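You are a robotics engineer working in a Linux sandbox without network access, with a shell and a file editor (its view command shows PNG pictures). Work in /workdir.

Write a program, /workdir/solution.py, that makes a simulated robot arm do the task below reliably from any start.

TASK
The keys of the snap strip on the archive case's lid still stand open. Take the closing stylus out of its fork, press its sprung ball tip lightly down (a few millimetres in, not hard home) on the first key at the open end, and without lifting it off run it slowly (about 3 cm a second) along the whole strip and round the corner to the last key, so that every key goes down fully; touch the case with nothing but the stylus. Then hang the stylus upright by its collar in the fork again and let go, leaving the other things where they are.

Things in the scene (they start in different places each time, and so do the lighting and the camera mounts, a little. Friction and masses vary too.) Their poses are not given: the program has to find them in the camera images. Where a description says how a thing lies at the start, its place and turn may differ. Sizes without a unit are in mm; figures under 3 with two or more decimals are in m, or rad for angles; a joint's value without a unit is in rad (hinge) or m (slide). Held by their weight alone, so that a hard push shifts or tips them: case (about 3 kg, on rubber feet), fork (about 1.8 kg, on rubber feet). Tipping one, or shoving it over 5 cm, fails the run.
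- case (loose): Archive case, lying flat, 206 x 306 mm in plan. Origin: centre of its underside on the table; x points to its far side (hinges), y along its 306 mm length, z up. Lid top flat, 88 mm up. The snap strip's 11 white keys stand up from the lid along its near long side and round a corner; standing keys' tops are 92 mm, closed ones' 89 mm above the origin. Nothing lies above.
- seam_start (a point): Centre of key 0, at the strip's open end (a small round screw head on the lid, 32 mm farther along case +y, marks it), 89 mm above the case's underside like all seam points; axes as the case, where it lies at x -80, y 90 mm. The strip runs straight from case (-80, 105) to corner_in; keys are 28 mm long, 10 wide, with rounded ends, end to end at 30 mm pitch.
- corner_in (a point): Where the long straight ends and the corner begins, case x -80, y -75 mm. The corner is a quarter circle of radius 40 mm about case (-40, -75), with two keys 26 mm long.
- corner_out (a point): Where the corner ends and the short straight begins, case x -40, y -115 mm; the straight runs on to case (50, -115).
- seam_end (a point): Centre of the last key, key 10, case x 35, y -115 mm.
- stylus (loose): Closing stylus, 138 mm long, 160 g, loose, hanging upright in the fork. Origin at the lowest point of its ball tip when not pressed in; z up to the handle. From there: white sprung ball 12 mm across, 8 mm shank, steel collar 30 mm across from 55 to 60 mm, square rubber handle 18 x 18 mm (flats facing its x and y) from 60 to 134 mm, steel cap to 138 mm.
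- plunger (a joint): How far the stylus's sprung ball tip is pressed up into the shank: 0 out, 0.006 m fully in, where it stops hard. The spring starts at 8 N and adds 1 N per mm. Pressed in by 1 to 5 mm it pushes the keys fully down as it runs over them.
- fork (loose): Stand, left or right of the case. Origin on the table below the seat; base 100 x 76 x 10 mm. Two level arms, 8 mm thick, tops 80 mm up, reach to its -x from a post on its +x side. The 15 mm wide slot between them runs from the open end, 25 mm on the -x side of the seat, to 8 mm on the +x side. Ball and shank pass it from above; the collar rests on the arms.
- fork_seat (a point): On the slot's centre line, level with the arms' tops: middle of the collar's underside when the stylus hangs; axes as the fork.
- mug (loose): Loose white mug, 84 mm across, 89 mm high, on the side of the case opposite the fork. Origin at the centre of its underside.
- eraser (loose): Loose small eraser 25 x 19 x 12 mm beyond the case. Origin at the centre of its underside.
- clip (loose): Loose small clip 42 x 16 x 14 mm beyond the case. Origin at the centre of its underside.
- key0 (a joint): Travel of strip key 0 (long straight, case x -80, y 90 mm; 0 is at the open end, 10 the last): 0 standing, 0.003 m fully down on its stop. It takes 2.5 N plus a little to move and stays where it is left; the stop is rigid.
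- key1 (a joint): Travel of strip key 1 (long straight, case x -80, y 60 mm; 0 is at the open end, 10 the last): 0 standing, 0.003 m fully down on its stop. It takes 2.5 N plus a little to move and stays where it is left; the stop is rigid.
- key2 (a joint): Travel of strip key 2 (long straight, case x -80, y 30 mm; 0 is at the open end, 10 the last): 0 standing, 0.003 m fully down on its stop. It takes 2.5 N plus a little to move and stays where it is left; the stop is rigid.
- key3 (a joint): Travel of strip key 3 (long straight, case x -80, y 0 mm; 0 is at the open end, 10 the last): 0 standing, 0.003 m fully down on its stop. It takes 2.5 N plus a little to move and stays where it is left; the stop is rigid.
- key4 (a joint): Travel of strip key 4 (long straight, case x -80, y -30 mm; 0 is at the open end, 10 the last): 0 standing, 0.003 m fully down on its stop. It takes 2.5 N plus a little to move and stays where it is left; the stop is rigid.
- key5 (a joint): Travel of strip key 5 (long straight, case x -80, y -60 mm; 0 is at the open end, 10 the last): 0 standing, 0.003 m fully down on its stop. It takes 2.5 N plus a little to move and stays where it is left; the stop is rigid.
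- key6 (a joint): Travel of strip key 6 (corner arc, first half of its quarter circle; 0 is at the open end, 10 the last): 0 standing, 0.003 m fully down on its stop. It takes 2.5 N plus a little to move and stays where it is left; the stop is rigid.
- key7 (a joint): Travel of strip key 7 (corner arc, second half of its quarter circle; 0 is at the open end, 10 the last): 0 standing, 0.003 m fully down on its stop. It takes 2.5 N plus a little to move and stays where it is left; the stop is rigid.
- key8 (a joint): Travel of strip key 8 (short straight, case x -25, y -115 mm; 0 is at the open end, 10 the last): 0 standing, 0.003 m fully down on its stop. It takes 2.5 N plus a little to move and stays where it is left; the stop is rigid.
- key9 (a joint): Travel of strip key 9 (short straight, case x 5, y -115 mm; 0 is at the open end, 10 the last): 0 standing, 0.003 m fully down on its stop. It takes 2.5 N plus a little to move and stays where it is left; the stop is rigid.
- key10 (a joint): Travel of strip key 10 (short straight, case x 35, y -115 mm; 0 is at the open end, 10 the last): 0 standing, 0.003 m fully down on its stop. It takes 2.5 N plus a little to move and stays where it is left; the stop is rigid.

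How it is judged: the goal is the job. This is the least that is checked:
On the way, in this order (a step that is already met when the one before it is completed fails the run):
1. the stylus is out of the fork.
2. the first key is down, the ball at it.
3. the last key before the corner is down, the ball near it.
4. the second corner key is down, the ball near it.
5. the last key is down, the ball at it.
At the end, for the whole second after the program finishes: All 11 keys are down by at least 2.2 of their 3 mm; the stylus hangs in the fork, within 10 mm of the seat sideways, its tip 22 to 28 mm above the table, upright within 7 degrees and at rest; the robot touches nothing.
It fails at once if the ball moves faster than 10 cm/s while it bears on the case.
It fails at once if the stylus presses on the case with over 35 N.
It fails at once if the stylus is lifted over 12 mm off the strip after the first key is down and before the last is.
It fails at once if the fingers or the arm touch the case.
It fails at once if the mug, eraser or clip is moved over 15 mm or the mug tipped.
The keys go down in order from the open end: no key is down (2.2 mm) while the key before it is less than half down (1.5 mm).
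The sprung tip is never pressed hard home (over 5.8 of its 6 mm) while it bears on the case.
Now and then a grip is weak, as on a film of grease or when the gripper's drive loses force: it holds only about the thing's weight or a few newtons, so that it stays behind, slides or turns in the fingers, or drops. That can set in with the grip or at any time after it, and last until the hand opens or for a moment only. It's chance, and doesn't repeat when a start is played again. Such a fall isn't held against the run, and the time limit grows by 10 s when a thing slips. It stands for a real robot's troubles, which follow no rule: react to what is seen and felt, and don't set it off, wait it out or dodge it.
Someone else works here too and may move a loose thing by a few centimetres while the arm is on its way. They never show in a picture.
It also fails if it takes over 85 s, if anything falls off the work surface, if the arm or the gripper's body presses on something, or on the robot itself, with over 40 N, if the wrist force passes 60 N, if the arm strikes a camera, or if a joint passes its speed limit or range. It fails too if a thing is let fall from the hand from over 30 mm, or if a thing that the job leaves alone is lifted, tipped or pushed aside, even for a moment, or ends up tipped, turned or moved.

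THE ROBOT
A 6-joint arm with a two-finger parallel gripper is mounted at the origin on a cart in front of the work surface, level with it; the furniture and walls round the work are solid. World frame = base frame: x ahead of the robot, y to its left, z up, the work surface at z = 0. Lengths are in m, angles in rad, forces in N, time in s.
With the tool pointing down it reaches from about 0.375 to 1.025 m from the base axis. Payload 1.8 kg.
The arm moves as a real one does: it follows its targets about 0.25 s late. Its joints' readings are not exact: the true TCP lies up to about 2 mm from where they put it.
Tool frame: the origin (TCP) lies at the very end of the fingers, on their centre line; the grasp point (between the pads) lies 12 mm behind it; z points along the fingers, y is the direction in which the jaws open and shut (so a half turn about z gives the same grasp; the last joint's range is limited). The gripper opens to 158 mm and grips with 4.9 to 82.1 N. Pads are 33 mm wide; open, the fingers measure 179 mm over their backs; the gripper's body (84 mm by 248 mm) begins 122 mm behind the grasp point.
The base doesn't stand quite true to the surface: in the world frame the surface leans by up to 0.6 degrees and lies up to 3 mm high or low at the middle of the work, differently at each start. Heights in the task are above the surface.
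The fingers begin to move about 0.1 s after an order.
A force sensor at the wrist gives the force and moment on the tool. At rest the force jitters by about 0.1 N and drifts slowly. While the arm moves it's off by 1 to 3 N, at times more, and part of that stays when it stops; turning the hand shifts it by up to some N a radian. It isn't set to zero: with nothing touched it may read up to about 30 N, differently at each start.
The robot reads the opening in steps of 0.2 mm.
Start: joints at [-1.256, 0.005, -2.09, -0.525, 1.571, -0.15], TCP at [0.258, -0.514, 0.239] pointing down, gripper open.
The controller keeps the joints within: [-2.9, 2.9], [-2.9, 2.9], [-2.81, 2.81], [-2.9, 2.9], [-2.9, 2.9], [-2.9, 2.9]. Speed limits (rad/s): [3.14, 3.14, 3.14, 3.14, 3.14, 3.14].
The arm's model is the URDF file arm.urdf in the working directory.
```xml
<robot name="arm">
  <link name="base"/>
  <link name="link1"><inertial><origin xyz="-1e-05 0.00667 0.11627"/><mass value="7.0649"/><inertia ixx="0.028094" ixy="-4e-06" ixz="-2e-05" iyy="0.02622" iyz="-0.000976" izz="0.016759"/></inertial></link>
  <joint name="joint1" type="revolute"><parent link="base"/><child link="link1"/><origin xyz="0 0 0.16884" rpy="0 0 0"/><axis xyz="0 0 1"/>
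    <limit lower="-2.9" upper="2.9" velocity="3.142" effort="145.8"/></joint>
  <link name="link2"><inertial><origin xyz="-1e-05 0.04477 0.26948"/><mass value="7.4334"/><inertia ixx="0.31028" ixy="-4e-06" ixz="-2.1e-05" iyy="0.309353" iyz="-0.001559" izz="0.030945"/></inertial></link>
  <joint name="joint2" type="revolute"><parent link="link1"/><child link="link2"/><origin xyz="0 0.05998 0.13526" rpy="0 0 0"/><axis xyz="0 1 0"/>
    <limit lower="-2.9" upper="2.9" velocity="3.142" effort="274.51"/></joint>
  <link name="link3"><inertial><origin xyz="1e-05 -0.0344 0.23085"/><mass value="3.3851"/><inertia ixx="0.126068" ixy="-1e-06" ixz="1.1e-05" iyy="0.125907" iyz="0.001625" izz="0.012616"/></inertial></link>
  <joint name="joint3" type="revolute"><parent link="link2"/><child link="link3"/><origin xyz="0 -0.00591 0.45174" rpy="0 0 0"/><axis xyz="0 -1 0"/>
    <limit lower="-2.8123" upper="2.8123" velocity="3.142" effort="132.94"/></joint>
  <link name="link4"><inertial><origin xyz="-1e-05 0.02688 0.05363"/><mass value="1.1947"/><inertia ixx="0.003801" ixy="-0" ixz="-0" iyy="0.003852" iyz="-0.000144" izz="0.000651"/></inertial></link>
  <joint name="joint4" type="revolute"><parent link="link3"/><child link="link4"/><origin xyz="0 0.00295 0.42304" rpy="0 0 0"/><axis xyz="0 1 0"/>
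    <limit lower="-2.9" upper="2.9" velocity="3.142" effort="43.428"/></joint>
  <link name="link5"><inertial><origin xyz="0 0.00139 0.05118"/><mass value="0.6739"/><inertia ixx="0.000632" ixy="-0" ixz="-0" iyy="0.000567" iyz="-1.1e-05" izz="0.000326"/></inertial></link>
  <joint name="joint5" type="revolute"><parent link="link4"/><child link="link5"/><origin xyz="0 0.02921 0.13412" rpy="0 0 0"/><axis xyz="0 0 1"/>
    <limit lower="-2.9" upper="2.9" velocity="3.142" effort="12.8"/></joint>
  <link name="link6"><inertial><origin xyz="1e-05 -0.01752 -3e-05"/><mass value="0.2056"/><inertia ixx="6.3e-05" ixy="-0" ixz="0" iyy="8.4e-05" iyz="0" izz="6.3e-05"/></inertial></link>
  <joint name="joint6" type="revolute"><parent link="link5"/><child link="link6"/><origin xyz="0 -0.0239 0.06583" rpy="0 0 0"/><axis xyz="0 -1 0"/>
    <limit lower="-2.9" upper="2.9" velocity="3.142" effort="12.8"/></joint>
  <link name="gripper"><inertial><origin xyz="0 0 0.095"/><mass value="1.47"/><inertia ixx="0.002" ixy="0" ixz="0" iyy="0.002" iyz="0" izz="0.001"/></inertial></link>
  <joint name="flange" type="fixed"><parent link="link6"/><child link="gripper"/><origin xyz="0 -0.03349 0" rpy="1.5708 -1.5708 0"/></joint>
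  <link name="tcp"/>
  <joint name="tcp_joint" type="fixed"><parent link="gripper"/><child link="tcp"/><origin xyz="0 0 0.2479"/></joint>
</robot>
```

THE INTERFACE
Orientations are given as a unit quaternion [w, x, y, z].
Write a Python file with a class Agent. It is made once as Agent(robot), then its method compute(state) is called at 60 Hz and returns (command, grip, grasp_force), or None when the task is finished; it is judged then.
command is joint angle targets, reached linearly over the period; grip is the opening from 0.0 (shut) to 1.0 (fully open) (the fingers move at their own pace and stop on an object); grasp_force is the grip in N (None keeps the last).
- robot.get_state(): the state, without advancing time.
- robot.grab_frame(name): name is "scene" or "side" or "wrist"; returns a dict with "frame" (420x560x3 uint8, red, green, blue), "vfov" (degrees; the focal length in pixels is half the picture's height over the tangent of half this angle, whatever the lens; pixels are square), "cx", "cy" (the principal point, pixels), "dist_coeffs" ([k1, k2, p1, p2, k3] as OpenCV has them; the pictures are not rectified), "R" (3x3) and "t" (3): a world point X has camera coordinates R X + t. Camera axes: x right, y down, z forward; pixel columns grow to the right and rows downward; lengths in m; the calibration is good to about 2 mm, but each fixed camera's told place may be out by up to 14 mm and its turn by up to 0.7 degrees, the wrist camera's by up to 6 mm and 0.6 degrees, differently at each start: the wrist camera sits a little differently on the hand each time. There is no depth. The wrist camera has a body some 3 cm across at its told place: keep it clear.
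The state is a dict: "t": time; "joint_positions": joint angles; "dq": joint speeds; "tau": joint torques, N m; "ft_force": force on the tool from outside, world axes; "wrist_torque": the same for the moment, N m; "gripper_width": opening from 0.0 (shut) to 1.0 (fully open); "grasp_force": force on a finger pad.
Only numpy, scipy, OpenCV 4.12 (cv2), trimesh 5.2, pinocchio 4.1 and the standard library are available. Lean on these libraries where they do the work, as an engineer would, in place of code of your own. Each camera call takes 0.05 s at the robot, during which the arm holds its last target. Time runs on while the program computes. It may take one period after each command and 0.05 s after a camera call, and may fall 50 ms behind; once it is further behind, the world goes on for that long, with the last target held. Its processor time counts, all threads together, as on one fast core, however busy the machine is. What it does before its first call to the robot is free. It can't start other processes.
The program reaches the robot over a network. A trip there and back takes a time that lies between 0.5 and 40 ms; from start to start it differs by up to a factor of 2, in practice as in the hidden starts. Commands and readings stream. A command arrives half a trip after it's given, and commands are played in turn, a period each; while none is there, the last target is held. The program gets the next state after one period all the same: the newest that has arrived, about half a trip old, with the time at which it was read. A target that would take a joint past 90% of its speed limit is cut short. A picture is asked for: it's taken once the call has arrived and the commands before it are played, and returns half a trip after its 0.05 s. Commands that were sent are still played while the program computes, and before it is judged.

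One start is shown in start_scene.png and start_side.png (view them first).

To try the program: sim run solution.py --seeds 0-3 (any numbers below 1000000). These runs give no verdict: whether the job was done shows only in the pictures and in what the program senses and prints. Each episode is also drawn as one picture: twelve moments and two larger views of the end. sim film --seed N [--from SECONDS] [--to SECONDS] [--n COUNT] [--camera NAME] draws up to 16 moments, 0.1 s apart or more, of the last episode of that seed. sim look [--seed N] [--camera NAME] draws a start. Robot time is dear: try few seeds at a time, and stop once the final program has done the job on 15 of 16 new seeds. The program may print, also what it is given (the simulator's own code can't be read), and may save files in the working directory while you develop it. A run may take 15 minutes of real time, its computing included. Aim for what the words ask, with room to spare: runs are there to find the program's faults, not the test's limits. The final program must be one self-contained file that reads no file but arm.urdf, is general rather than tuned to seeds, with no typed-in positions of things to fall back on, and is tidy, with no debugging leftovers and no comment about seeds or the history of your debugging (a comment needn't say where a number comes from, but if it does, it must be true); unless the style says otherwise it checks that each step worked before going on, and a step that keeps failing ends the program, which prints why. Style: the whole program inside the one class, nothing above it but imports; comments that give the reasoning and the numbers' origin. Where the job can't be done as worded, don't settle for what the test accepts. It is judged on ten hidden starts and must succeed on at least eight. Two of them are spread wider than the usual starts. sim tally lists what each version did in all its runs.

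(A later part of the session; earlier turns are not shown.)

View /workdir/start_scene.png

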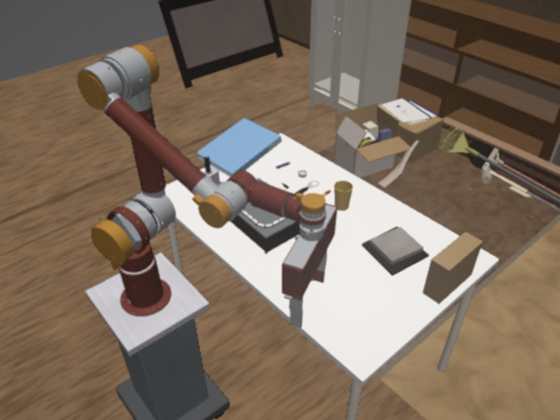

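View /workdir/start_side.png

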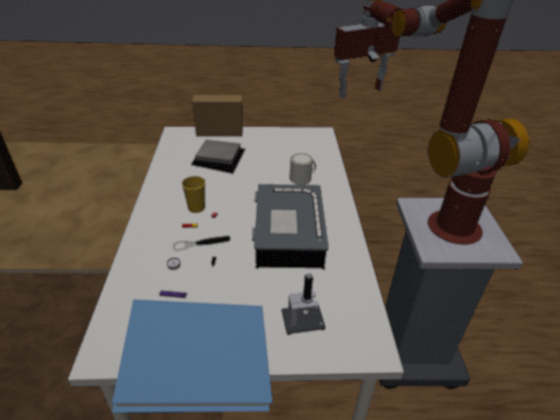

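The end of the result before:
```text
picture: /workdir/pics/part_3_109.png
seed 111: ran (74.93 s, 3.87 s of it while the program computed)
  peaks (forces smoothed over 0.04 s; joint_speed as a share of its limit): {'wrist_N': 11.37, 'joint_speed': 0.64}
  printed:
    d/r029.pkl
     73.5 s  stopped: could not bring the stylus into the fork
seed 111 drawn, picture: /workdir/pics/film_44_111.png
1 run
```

```bash
cd /workdir && sim run dev.py --seeds 109 | cut -c1-200; python3 t20.py 30
```

```bash
cd /workdir && cat > t21.py <<'E'
from lib import *
import sys
n=int(sys.argv[1]);t0,t1=map(float,sys.argv[2:4]);ims=[]
for v in load(n)['views']:
    if not t0<v['t']<t1: continue
    a,w=at(v);f0=a.fit_outlines;out=[]
    def fo(*x):
        r=f0(*x);out.append(r);return r
    a.fit_outlines=fo;f=a.find_fork(w)
    print('%.1f'%v['t'],f is not None,'hand z %.3f'%w.hand[2,3],[((np.linalg.inv(a.fork)@T)[:3,3].round(4),s.round(2)) for T,s in out])
    im=cv2.resize(cv2.cvtColor(v['gray'],cv2.COLOR_GRAY2BGR)[60:260,200:400],None,fx=3,fy=3,interpolation=cv2.INTER_CUBIC)
    for T,c in ([(out[0][0],(0,0,255))] if out else [])+[(a.fork,(0,255,0))]:
        for s in (a.fork_base,a.fork_top):
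            cv2.polylines(im,[cv2.convexHull(((a.project(w,a.apply(T,s))-(200,60)+.5)*3-.5).round().astype(np.int32))],True,c,1)
    ims.append(im)
grid(ims[:6],3)
E
python3 t21.py 29 47 62
```

View /workdir/m.png

```text
seed 109: ran (58.35 s, 1.86 s of it while the program computed)
  peaks (forces smoothed over 0.04 s; joint_speed as a share of its limit): {'wrist_N': 12.0, 'joint_speed': 0.64}
  printed:
    d/r030.pkl
     56.6 s  .. hanging [[0.0014, 0.0062], [0.0011, -0.0005]]
     56.6 s  done: all keys are seen down and the stylus hangs in the fork
seed 109 drawn, picture: /workdir/pics/film_45_109.png
1 run
run 30
20.9 [-0.05 -1.07] [ -0.3   0.6 -62.6] pitch 0.31
21.6 [-0.04 -0.12] [ -0.3   0.6 -62.2] pitch 0.40
23.6 [-0.03 -0.14] [ -0.3   0.6 -62.5] pitch 0.38
25.5 [-0.04  0.22] [ -0.2   0.6 -62.2] pitch 0.29
26.9 [-0.07  0.62] [ -0.    0.5 -62.4] pitch 0.13
27.2 [-0.01  0.47] [ -0.1   0.5 -62.3] pitch 0.22
27.5 [0.11 0.59] [ -0.2   0.6 -62.2] pitch 0.24
27.8 [0.11 0.46] [ -0.2   0.5 -62. ] pitch 0.30
28.1 [-0.06  0.27] [ -0.2   0.5 -62.3] pitch 0.25
28.4 [0.39 0.16] [ -0.5   0.7 -61.6] pitch 0.57
28.7 [0.13 0.3 ] [ -0.3   0.6 -61.9] pitch 0.37
29.1 [0.   0.03] [ -0.3   0.6 -62.1] pitch 0.38
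29.4 [-0.18 -0.27] [ -0.2   0.5 -62.5] pitch 0.35
30.0 [-0.01  0.02] [ -0.3   0.7 -62.3] pitch 0.35
32.8 [-0.03  1.22] [  0.1   1.5 -62.4] pitch -0.05
36.5 [0.11 0.55] [ -0.2   1.7 -61.9] pitch 0.28
39.9 [-0.16  0.25] [ -0.1   1.8 -62.4] pitch 0.20
42.6 [0.01 0.1 ] [ -0.2   0.5 -62. ] pitch 0.37
43.9 [-0.13 -0.41] [ -0.3   0.7 -62.4] pitch 0.42
44.8 [-0.21 -0.25] [ -0.2   0.6 -62.3] pitch 0.35
45.6 [-0.08 -0.37] [ -0.3   0.5 -62.2] pitch 0.47
48.5 [-0.03  0.04] [ -0.3   0.5 -62.3] pitch 0.35
50.1 [-0.23 -0.03] [ -0.1   0.6 -62.6] pitch 0.24
52.0 [ 0.11 -0.02] [ -0.4   0.6 -61.9] pitch 0.46
```

```text
48.8 True hand z 0.197 [(array([ 0.0006,  0.0003, -0.0006]), array([1.  , 0.85]))]
50.5 False hand z 0.102 [(array([-0.0022, -0.0008,  0.0172]), array([0.59, 0.83]))]
52.3 True hand z 0.181 [(array([-0.    ,  0.0001, -0.0001]), array([1.  , 0.87]))]
53.2 True hand z 0.196 [(array([-0.    ,  0.    ,  0.0002]), array([1.  , 0.87]))]
55.0 False hand z 0.102 [(array([-0.002 , -0.0009,  0.0165]), array([0.59, 0.82]))]
57.0 True hand z 0.181 [(array([-0.    ,  0.    ,  0.0002]), array([1.  , 0.86]))]
57.8 True hand z 0.196 [(array([-0.    ,  0.    , -0.0001]), array([1.  , 0.87]))]
59.6 False hand z 0.102 [(array([-0.002 , -0.0009,  0.0164]), array([0.6 , 0.81]))]
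61.6 True hand z 0.181 [(array([-0.    ,  0.    , -0.0001]), array([1.  , 0.86]))]
```

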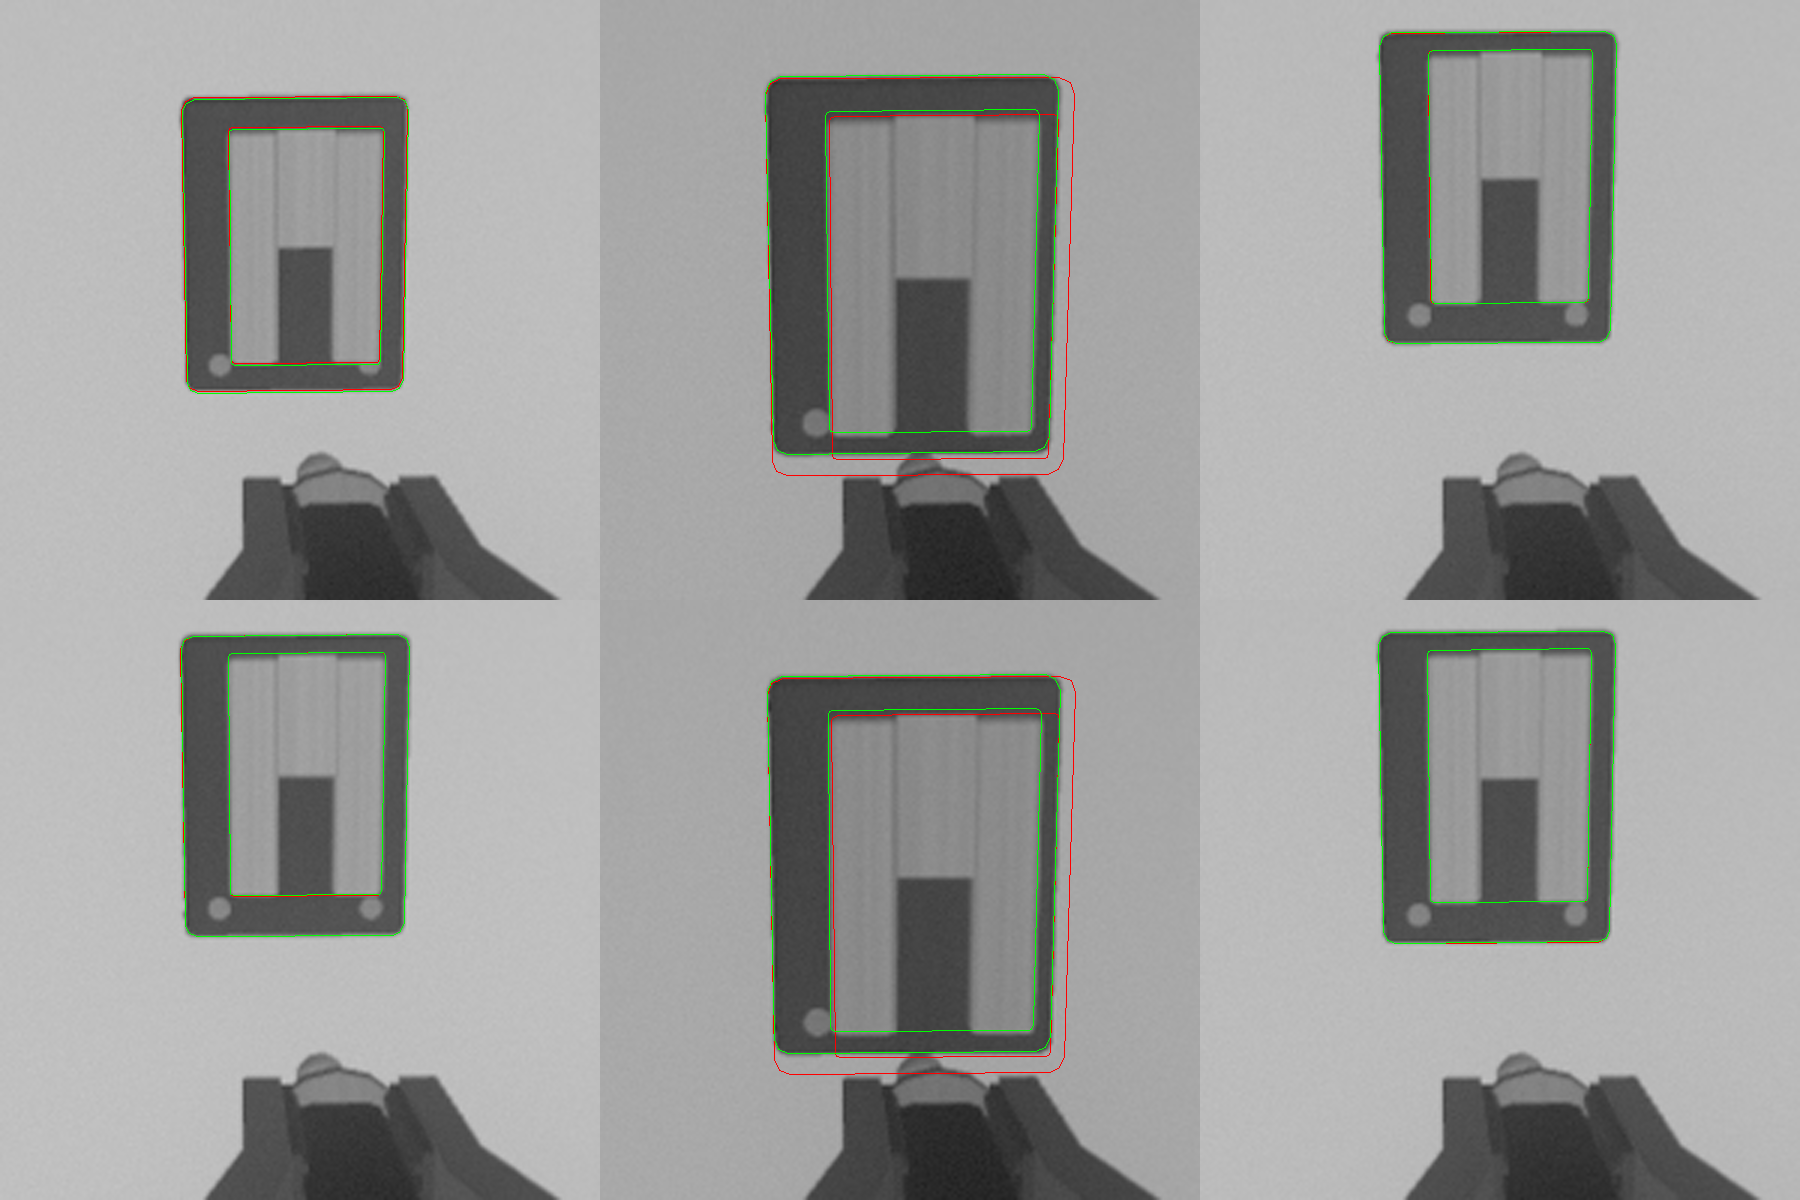

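```bash
cd /workdir && sim film --seed 108 --from 29 --to 36.5 --n 16 --camera wrist; cat > t22.py <<'E'
import cv2,numpy as np,sys
rows=[]
for f in sys.argv[1:]:
    I=cv2.imread(f);out=[];cr=[]
    for k in range(16):
        im=I[k//4*225:k//4*225+225,k%4*300:k%4*300+300];g=cv2.cvtColor(im,cv2.COLOR_BGR2GRAY).astype(np.float32)
        G=cv2.resize(g[135:180,150:200],None,fx=8,fy=8,interpolation=cv2.INTER_CUBIC)
        n,lab,st,c=cv2.connectedComponentsWithStats((G>75).astype(np.uint8));l=lab[int((156-135)*8),int((176-150)*8)]
        out.append((round((c[l][1]/8+135)*560/300,1),round(np.sqrt(st[l,4]/np.pi)/8*560/300,2)));cr.append(cv2.resize(im[105:180,150:200],None,fx=2.3,fy=2.3,interpolation=cv2.INTER_CUBIC))
    print(f,[tuple(map(float,o)) for o in out]);rows.append(np.hstack(cr))
cv2.imwrite('m.png',np.vstack(rows))
E
python3 t22.py pics/part_0_107.png pics/part_1_109.png pics/part_4_108.png
```

View /workdir/m.png

```text
picture: /workdir/pics/part_4_108.png
pics/part_0_107.png [(296.4, 41.56), (295.6, 40.94), (294.9, 40.37), (301.3, 30.77), (301.0, 30.58), (293.0, 38.49), (304.1, 37.6), (304.1, 37.05), (303.8, 36.38), (304.0, 36.4), (304.4, 35.96), (304.8, 35.85), (305.3, 35.66), (305.1, 35.43), (305.1, 35.42), (305.1, 35.48)]
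pics/part_1_109.png [(292.2, 15.68), (292.2, 15.68), (291.9, 23.12), (290.8, 18.46), (291.5, 18.82), (293.0, 24.13), (293.7, 24.51), (294.0, 24.84), (294.6, 23.53), (292.4, 23.85), (292.8, 18.77), (293.6, 23.18), (292.9, 18.56), (294.6, 15.84), (294.6, 15.83), (294.6, 15.84)]
pics/part_4_108.png [(304.9, 36.23), (305.1, 36.31), (305.1, 36.32), (305.1, 36.32), (305.1, 36.33), (305.0, 36.38), (305.1, 36.23), (305.2, 36.03), (305.3, 36.08), (305.3, 36.18), (305.8, 35.66), (305.8, 35.59), (305.6, 35.58), (305.3, 36.05), (305.9, 35.81), (305.8, 35.76)]
```

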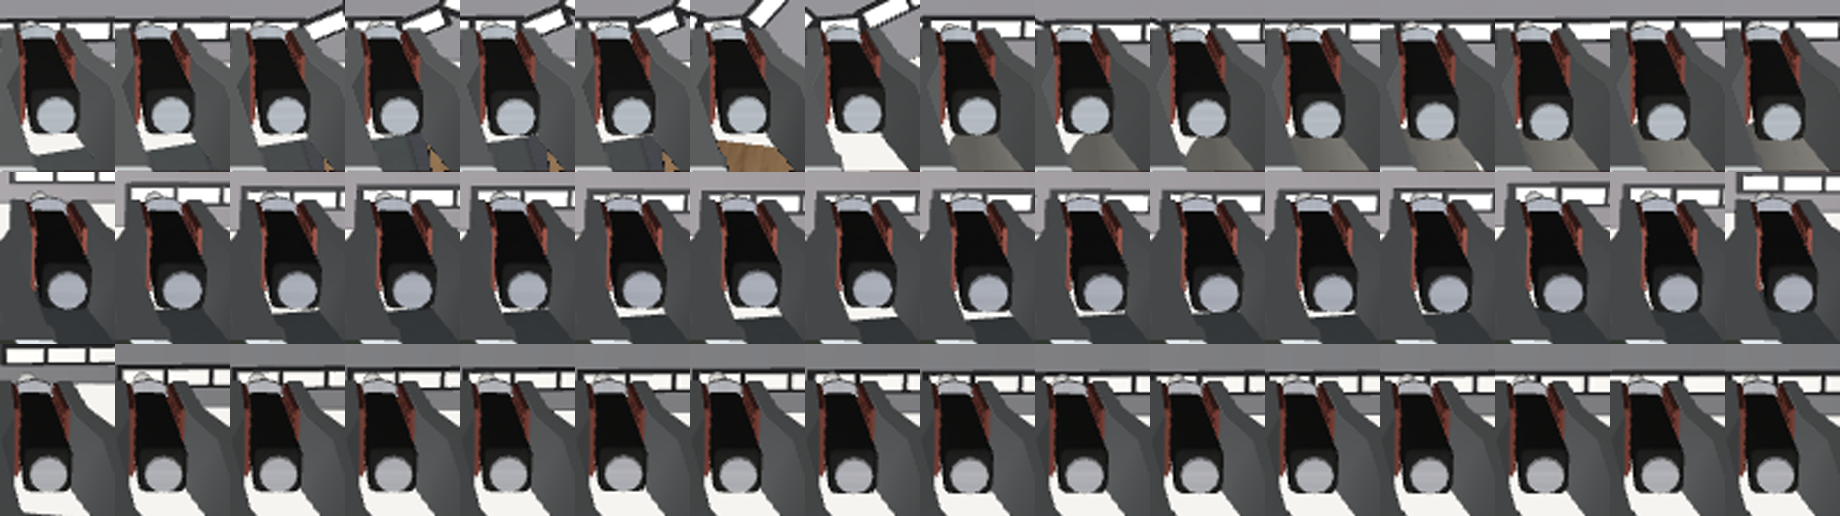

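```bash
cd /workdir && cat > t23.py <<'E'
from lib import *
import sys
rng=np.random.default_rng(0);ims=[]
marks=lambda a:np.array([(0,0,a.COLLAR_TOP),(0,0,a.CAP_TOP)])
for n in map(int,sys.argv[1:]):
    try: D=load(n)
    except Exception: continue
    V=[v for v in D['views'] if v['held'] is not None][1:];R=[];worst=(0,)
    for v in V:
        a,w=at(v);h0=a.held;g=w.gray
        for k in range(5):
            a.held=h0@a.pose(*(rng.normal(size=3)*(2e-4,1e-4,4e-4)))@a.swing(0,rng.normal()*.003);w.gray=g+rng.normal(size=g.shape).astype(np.float32)*1.5
            h=a.fit_held(w)
            if h is None: continue
            b,c=(a.project(w,a.apply(w.hand@T,marks(a))) for T in (h0,h));d=(c-b)[:,1];R.append(d)
            if abs(d).max()>worst[0]: worst=(abs(d).max(),v,h,h0)
    if not R: continue
    R=np.array(R);print(n,len(R),'sd',R.std(0).round(2),'max',abs(R).max(0).round(2),'>1.5:',(abs(R).max(1)>1.5).sum(),'t %.1f'%worst[1]['t'])
    _,v,h,h0=worst;a,w=at(v);c=a.project(w,a.apply(w.hand@h0,marks(a))).mean(0).astype(int)-(45,55)
    im=cv2.resize(cv2.cvtColor((255*(v['gray']/255.)**.6).astype(np.uint8),cv2.COLOR_GRAY2BGR)[c[1]:c[1]+120,c[0]:c[0]+90],None,fx=5,fy=5,interpolation=cv2.INTER_CUBIC)
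    for T,col in((h,(0,0,255)),(h0,(0,255,0))):
        for s in(a.cap,a.handle): cv2.polylines(im,[cv2.convexHull(((a.project(w,a.apply(w.hand@T,s))-c+.5)*5-.5).round().astype(np.int32))],True,col,1)
    cv2.putText(im,str(n),(5,20),0,.7,(255,0,0));ims.append(im)
grid(ims[:8],4)
E
python3 t23.py 26 29 30 14 15 16 17 18 12 13 10 11
```

View /workdir/m.png

```text
26 115 sd [0.18 0.28] max [0.48 0.88] >1.5: 0 t 29.1
29 180 sd [0.33 0.38] max [0.94 0.88] >1.5: 0 t 71.7
30 115 sd [0.14 0.6 ] max [0.49 3.17] >1.5: 4 t 27.5
14 55 sd [0.09 0.24] max [0.29 1.05] >1.5: 0 t 42.2
15 115 sd [0.15 0.37] max [0.41 1.86] >1.5: 5 t 23.5
16 145 sd [0.21 0.33] max [0.55 1.19] >1.5: 0 t 35.5
17 110 sd [0.18 0.22] max [0.5  0.94] >1.5: 0 t 25.7
18 110 sd [0.18 0.38] max [0.45 1.73] >1.5: 1 t 28.7
12 90 sd [0.08 0.36] max [0.33 1.04] >1.5: 0 t 38.7
13 60 sd [0.09 0.19] max [0.29 1.61] >1.5: 2 t 28.7
10 55 sd [0.16 0.49] max [0.55 1.76] >1.5: 1 t 29.8
11 95 sd [0.32 1.26] max [1.2  5.82] >1.5: 5 t 32.7
```

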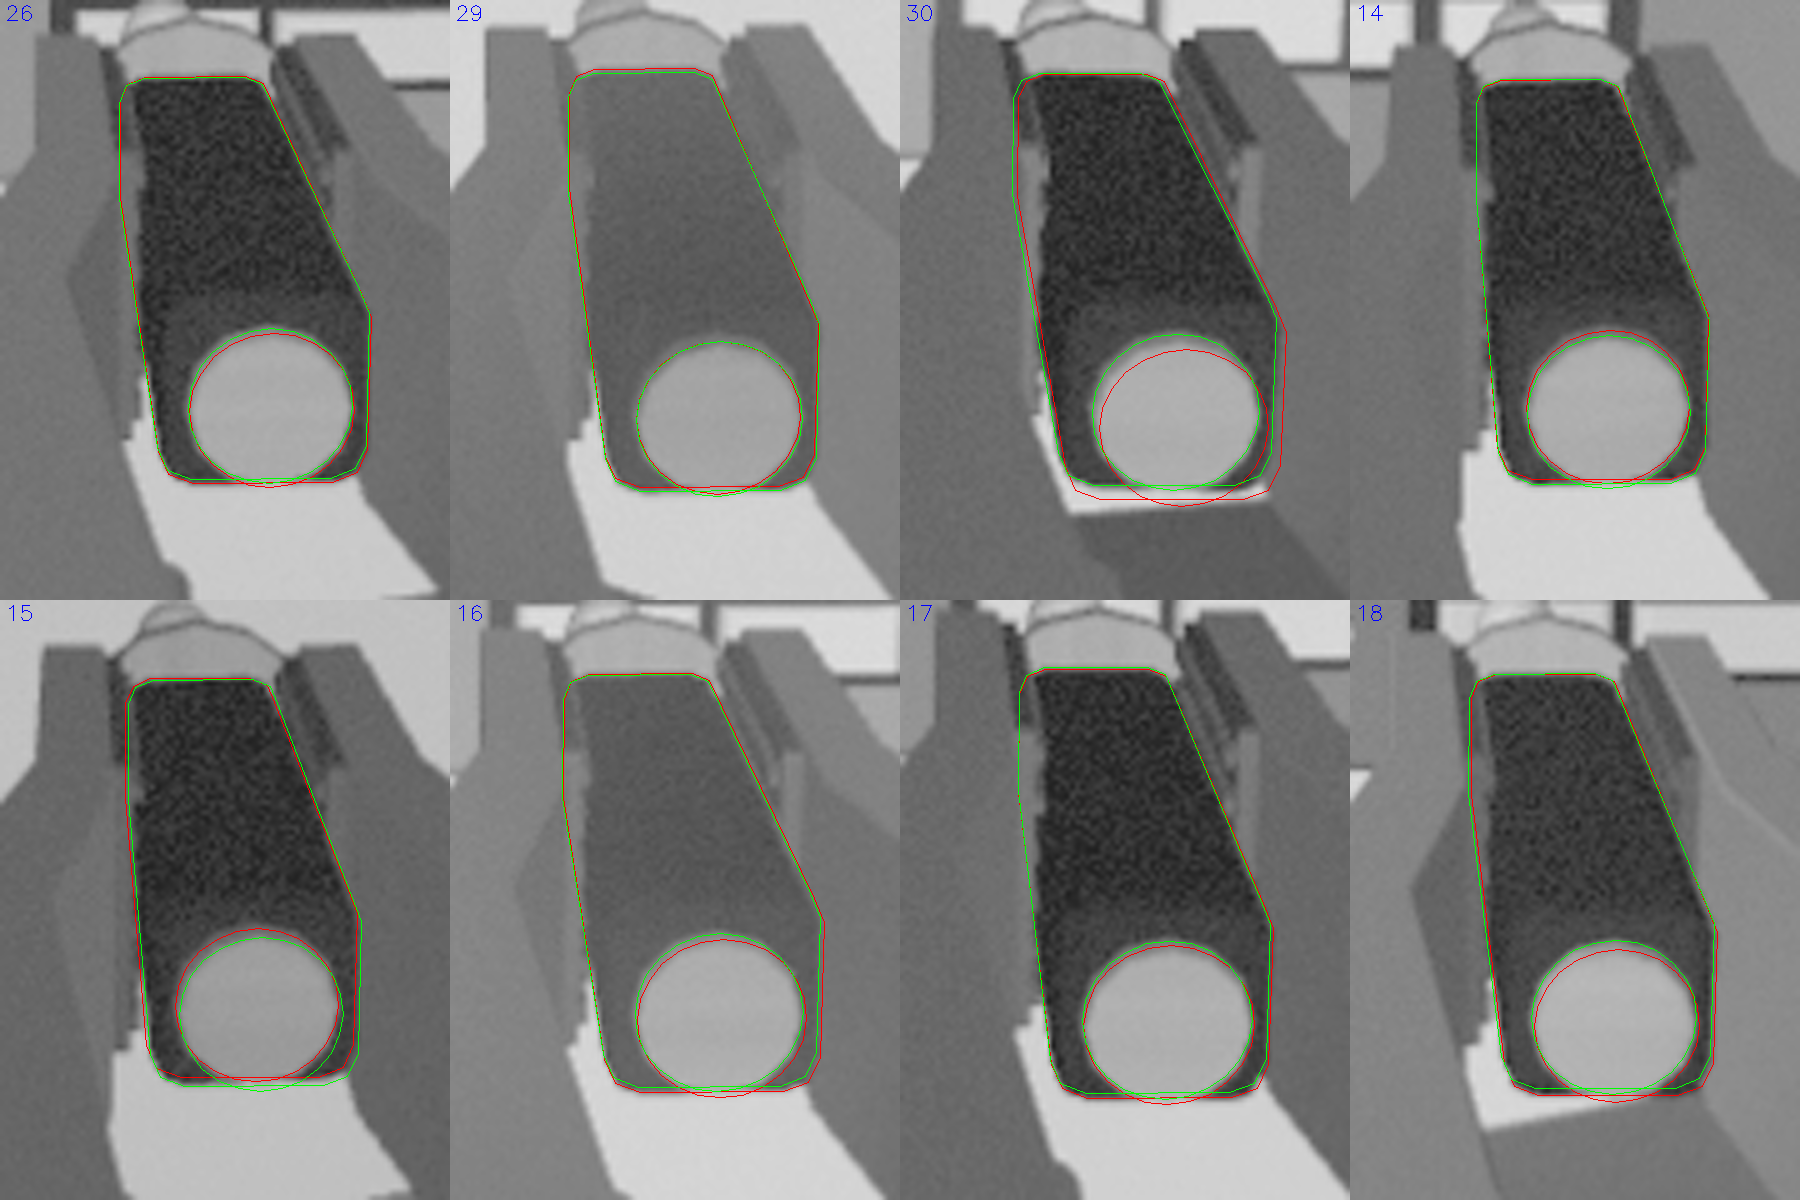

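```bash
cd /workdir && cp solution.py v3.py && python3 - <<'E'
s=open('solution.py').read()
def rep(a,b):
    global s
    assert s.count(a)==1,a; s=s.replace(a,b)
rep('''        fork, support = self.fit_outlines(view, lambda p: guess @ self.pose(*p[:3], rz=p[3]), spread, parts,
                                          self.in_the_way(view), (10, 6, 3, 2))
''','''        # The base goes first and alone: from close by, the top plate's outline would be drawn onto the base's edge.
        fork = guess
        for used, reaches in ((parts[:1], (10, 5)), (parts, (2, 2))):
            fork, support = self.fit_outlines(view, lambda p: fork @ self.pose(*p[:3], rz=p[3]), spread, used,
                                              self.in_the_way(view), reaches)
''')
rep('''        stylus, support = fit(self.held, 0.003, 0.0, (6, 3, 2)) if fresh else fit(self.held, 0.0003, 0.01, (6, 3, 2))
''','''        # A wide search can catch an edge of the background behind the cap, so a narrow one competes with it.
        spread = (0.003, 0.0) if fresh else (0.0003, 0.01)
        stylus, support = max((fit(self.held, *spread, reaches) for reaches in ((2, 2), (6, 3, 2))),
                              key=lambda f: f[1].sum())
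''')
rep('''    def slipped(self, view):
''','''    def looks_unmoved(self, view):
        """Whether the cap's near half and the handle's foot are within a row of where they were when last fitted.

        Both lie against the stylus's own surfaces, so unlike its outline they look the same over any background.
        """
        marks = self.apply(view.hand @ self.held, np.array([(0.005, 0, self.CAP_TOP), (0.009, 0, self.COLLAR_TOP)]))
        for (col, row), (w, h) in zip(self.project(view, marks), ((13, 12), (6, 5))):
            then = cv2.getRectSubPix(self.held_picture, (2 * w, 2 * h), (col, row))
            now = cv2.getRectSubPix(view.gray, (2 * w + 8, 2 * h + 8), (col, row))
            _, likeness, _, (_, rows) = cv2.minMaxLoc(cv2.matchTemplate(now, then, cv2.TM_CCOEFF_NORMED))
            if likeness < 0.9 or abs(rows - 4) > 1:
                return False
        return True

    def slipped(self, view):
''')
rep('''        held = self.fit_held(view)
        if held is None:                        # an unclear picture proves nothing; the push and the pads still tell
''','''        held = None if self.looks_unmoved(view) else self.fit_held(view)
        if held is None:                        # an unclear picture proves nothing; the push and the pads still tell
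''')
rep('''        self.held, self.weak = held, True
''','''        self.held, self.held_picture, self.weak = held, view.gray, True
''')
rep('''        self.held = self.fit_held(self.look(), fresh=True)
        if self.held is None:
            return False
''','''        if not self.measure_grip():
            return False
''')
rep('''            held = self.fit_held(self.look(), fresh=True)
            self.held = self.held if held is None else held
''','''            self.measure_grip()
''')
rep('''    def looks_unmoved(self, view):
''','''    def measure_grip(self):
        """Takes over the stylus's pose in a fresh grip. False if it cannot be made out."""
        view = self.look()
        held = self.fit_held(view, fresh=True)
        if held is not None:
            self.held, self.held_picture = held, view.gray
        return held is not None

    def looks_unmoved(self, view):
''')
rep('''        self.hanging_z = None ''','''        self.held_picture = None                # the picture in which that pose was found
        self.hanging_z = None ''')
open('solution.py','w').write(s)
E
python3 chk.py; cat > t24.py <<'E'
from lib import *
import sys
rng=np.random.default_rng(0)
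marks=lambda a:np.array([(0,0,a.COLLAR_TOP),(0,0,a.CAP_TOP)])
for n in map(int,sys.argv[1:]):
    try: D=load(n)
    except Exception: continue
    V=[v for v in D['views'] if v['held'] is not None];out=[];R=[]
    for i,v in enumerate(V):
        if i==0: continue
        if not np.array_equal(v['held'],V[i-1]['held']): ref=V[i-1]['gray'].astype(np.float32)
        if i==1: ref=V[0]['gray'].astype(np.float32)
        a,w=at(v);a.held_picture=ref;u=a.looks_unmoved(w);h0=a.held;g=w.gray;d=[]
        for k in range(3):
            a.held=h0@a.pose(*(rng.normal(size=3)*(2e-4,1e-4,4e-4)*(k>0)));w.gray=g+rng.normal(size=g.shape).astype(np.float32)*1.5*(k>0)
            h=a.fit_held(w)
            if h is None: d.append(np.nan);continue
            b,c=(a.project(w,a.apply(w.hand@T,marks(a))) for T in (h0,h));d.append(abs(c-b)[:,1].max())
        R+=d
        if not u or not max(d)<1.5: out.append('%.1f%s%s'%(v['t'],' ' if u else ' MOVED',np.round(d,1)))
    print(n,len(V),'med %.2f'%np.nanmedian(R),out)
E
python3 t24.py 26 29 30 14 15 16 17 18 12 13 10 11 27 28 20 21 23 25 24
```

```bash
cd /workdir && cat > t25.py <<'E'
from lib import *
import sys,v3
for n in map(int,sys.argv[1:]):
    try: D=load(n)
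    except Exception: continue
    out=[];worst=0;cnt=0
    for v in D['views']:
        if v['fork'] is None or np.linalg.norm((v['hand']-v['fork'])[:2,3])>.09: continue
        r=[]
        for A in (v3.Agent,solution.Agent):
            a,w=at(v,A(Rb()));f=a.find_fork(w);g,_=a.fit_fork(w,a.fork,hidden=True);r.append((f,g))
        cnt+=1;e=[None if f is None else np.linalg.norm((f-a.fork)[:2,3])*1e3 for p in r for f in p]
        if any((e[k] is None)!=(e[k+2] is None) or (e[k] is not None and abs(e[k]-e[k+2])>.7) for k in(0,1)): out.append(('%.1f z%.0f'%(v['t'],v['hand'][2,3]*1e3),[None if x is None else round(float(x),1) for x in e]))
    print(n,cnt,out)
E
python3 t25.py 29 26 30 10 11 12 13 14 15 16 17 18 20 21 22 23 24 25
```

```text
undefined set() unused ['compute']
26 24 med 0.28 []
29 37 med 0.31 []
30 24 med 0.30 []
14 12 med 0.65 []
15 24 med 0.93 ['23.5 [1.  1.4 1.8]']
16 30 med 0.39 []
17 23 med 0.40 []
18 23 med 0.46 []
12 19 med 0.37 []
13 13 med 1.06 ['47.8 [1.4 1.5 1.3]']
10 12 med 0.31 []
11 20 med 0.58 ['32.7 MOVED[5.8 5.7 5.8]']
27 26 med 0.46 []
28 29 med 0.40 ['38.5 MOVED[2.2 2.2 2.1]']
20 40 med 1.21 ['19.5 MOVED[12.9 11.7 12.5]', '26.7 MOVED[2.2 2.1 2.2]', '27.5 MOVED[5.9 6.1 6. ]', '36.0 MOVED[2.7 2.5 2.8]', '36.8 [1.5 1.1 1.5]', '38.5 [1.7 1.2 1.9]', '46.4 [1.3 1.5 1.2]', '48.6 [1.7 1.7 1.7]', '52.3 MOVED[1.7 1.6 1.7]', '52.9 [1.5 2.  1.9]', '53.6 MOVED[2.5 2.5 2.6]', '59.8 MOVED[2.4 2.3 2.2]', '60.4 MOVED[2.7 2.5 2.4]', '70.5 [1.6 1.3 1.5]', '71.2 [1.4 1.5 1.6]', '73.5 MOVED[32.1 32.1 32.1]']
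21 34 med 1.17 ['21.7 [0.7 1.6 1.1]', '23.5 [1.3 1.3 1.5]', '27.9 [1.3 1.5 1.4]', '28.2 [1.8 2.2 2.1]', '28.5 [1.6 1.3 1.3]', '28.8 MOVED[3.6 3.1 3.1]', '29.7 MOVED[3.8 3.7 3.2]', '41.4 MOVED[1.2 1.2 1.2]', '44.2 MOVED[1.3 1.2 1.4]', '44.8 MOVED[3.  3.1 2.9]', '46.1 MOVED[0.8 0.6 0.6]', '46.8 MOVED[1.1 1.1 1. ]', '46.8 MOVED[1.2 1.1 1. ]', '48.4 MOVED[0.7 0.7 0.3]', '49.3 MOVED[1.1 1.  0.8]', '50.0 MOVED[1.  0.8 1. ]', '52.9 MOVED[1.4 1.4 1.4]', '54.4 MOVED[1.3 1.5 1.3]', '56.2 MOVED[1.2 1.1 1.2]', '58.1 MOVED[1.2 1.4 1.2]', '59.9 MOVED[1.  1.  1.1]']
23 29 med 0.40 ['28.4 MOVED[1.7 1.8 2.1]', '29.0 MOVED[1.9 2.  2.1]', '29.7 MOVED[2.1 2.2 1.9]', '49.6 MOVED[33.8 33.7 33.1]']
25 48 med 0.29 ['29.3 MOVED[2.8 2.8 2.8]', '35.1 MOVED[3.5 3.5 3.5]', '39.3 MOVED[nan nan nan]', '43.2 MOVED[nan nan nan]', '45.5 MOVED[nan nan nan]', '46.2 MOVED[nan nan nan]', '48.8 MOVED[nan nan nan]', '49.8 MOVED[nan nan nan]', '49.8 MOVED[nan nan nan]', '50.4 MOVED[nan nan nan]', '51.1 MOVED[nan nan nan]', '51.6 MOVED[nan nan nan]', '52.9 MOVED[nan nan nan]', '52.9 MOVED[nan nan nan]', '53.5 MOVED[nan nan nan]', '54.3 MOVED[nan nan nan]', '55.9 MOVED[nan nan nan]', '55.9 MOVED[nan nan nan]', '56.5 MOVED[nan nan nan]', '57.2 MOVED[nan nan nan]', '58.7 MOVED[nan nan nan]', '58.7 MOVED[nan nan nan]', '59.4 MOVED[nan nan nan]', '60.1 MOVED[nan nan nan]', '61.6 MOVED[nan nan nan]', '64.0 MOVED[nan nan nan]', '66.6 MOVED[nan nan nan]', '68.4 MOVED[nan nan nan]', '70.3 MOVED[nan  9. nan]']
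24 33 med 0.25 ['25.0 MOVED[24.6 24.6 24.2]', '47.6 MOVED[5.4 5.4 5.5]', '48.0 MOVED[2.7 2.6 3.1]', '50.7 MOVED[nan nan nan]', '53.3 MOVED[nan nan nan]', '55.0 MOVED[nan nan nan]', '56.9 MOVED[nan nan nan]', '61.9 MOVED[nan nan nan]']
```

```text
29 22 [('50.5 z102', [None, 0.7, 0.6, 0.7]), ('55.0 z102', [None, 0.7, 0.6, 0.7]), ('59.6 z102', [None, 0.6, 0.6, 0.6]), ('64.2 z102', [None, 0.7, 0.6, 0.7]), ('68.8 z102', [None, 0.6, 0.6, 0.6])]
26 10 []
30 10 []
10 9 [('18.8 z87', [0.3, 0.1, None, 0.1])]
11 9 []
12 9 []
13 9 []
14 9 []
15 10 []
16 10 []
17 10 []
18 10 []
20 18 []
21 12 [('54.4 z101', [None, 0.4, 0.3, 0.4])]
22 10 []
23 10 []
24 10 []
25 10 [('21.3 z90', [0.4, 0.1, None, 0.1])]
```

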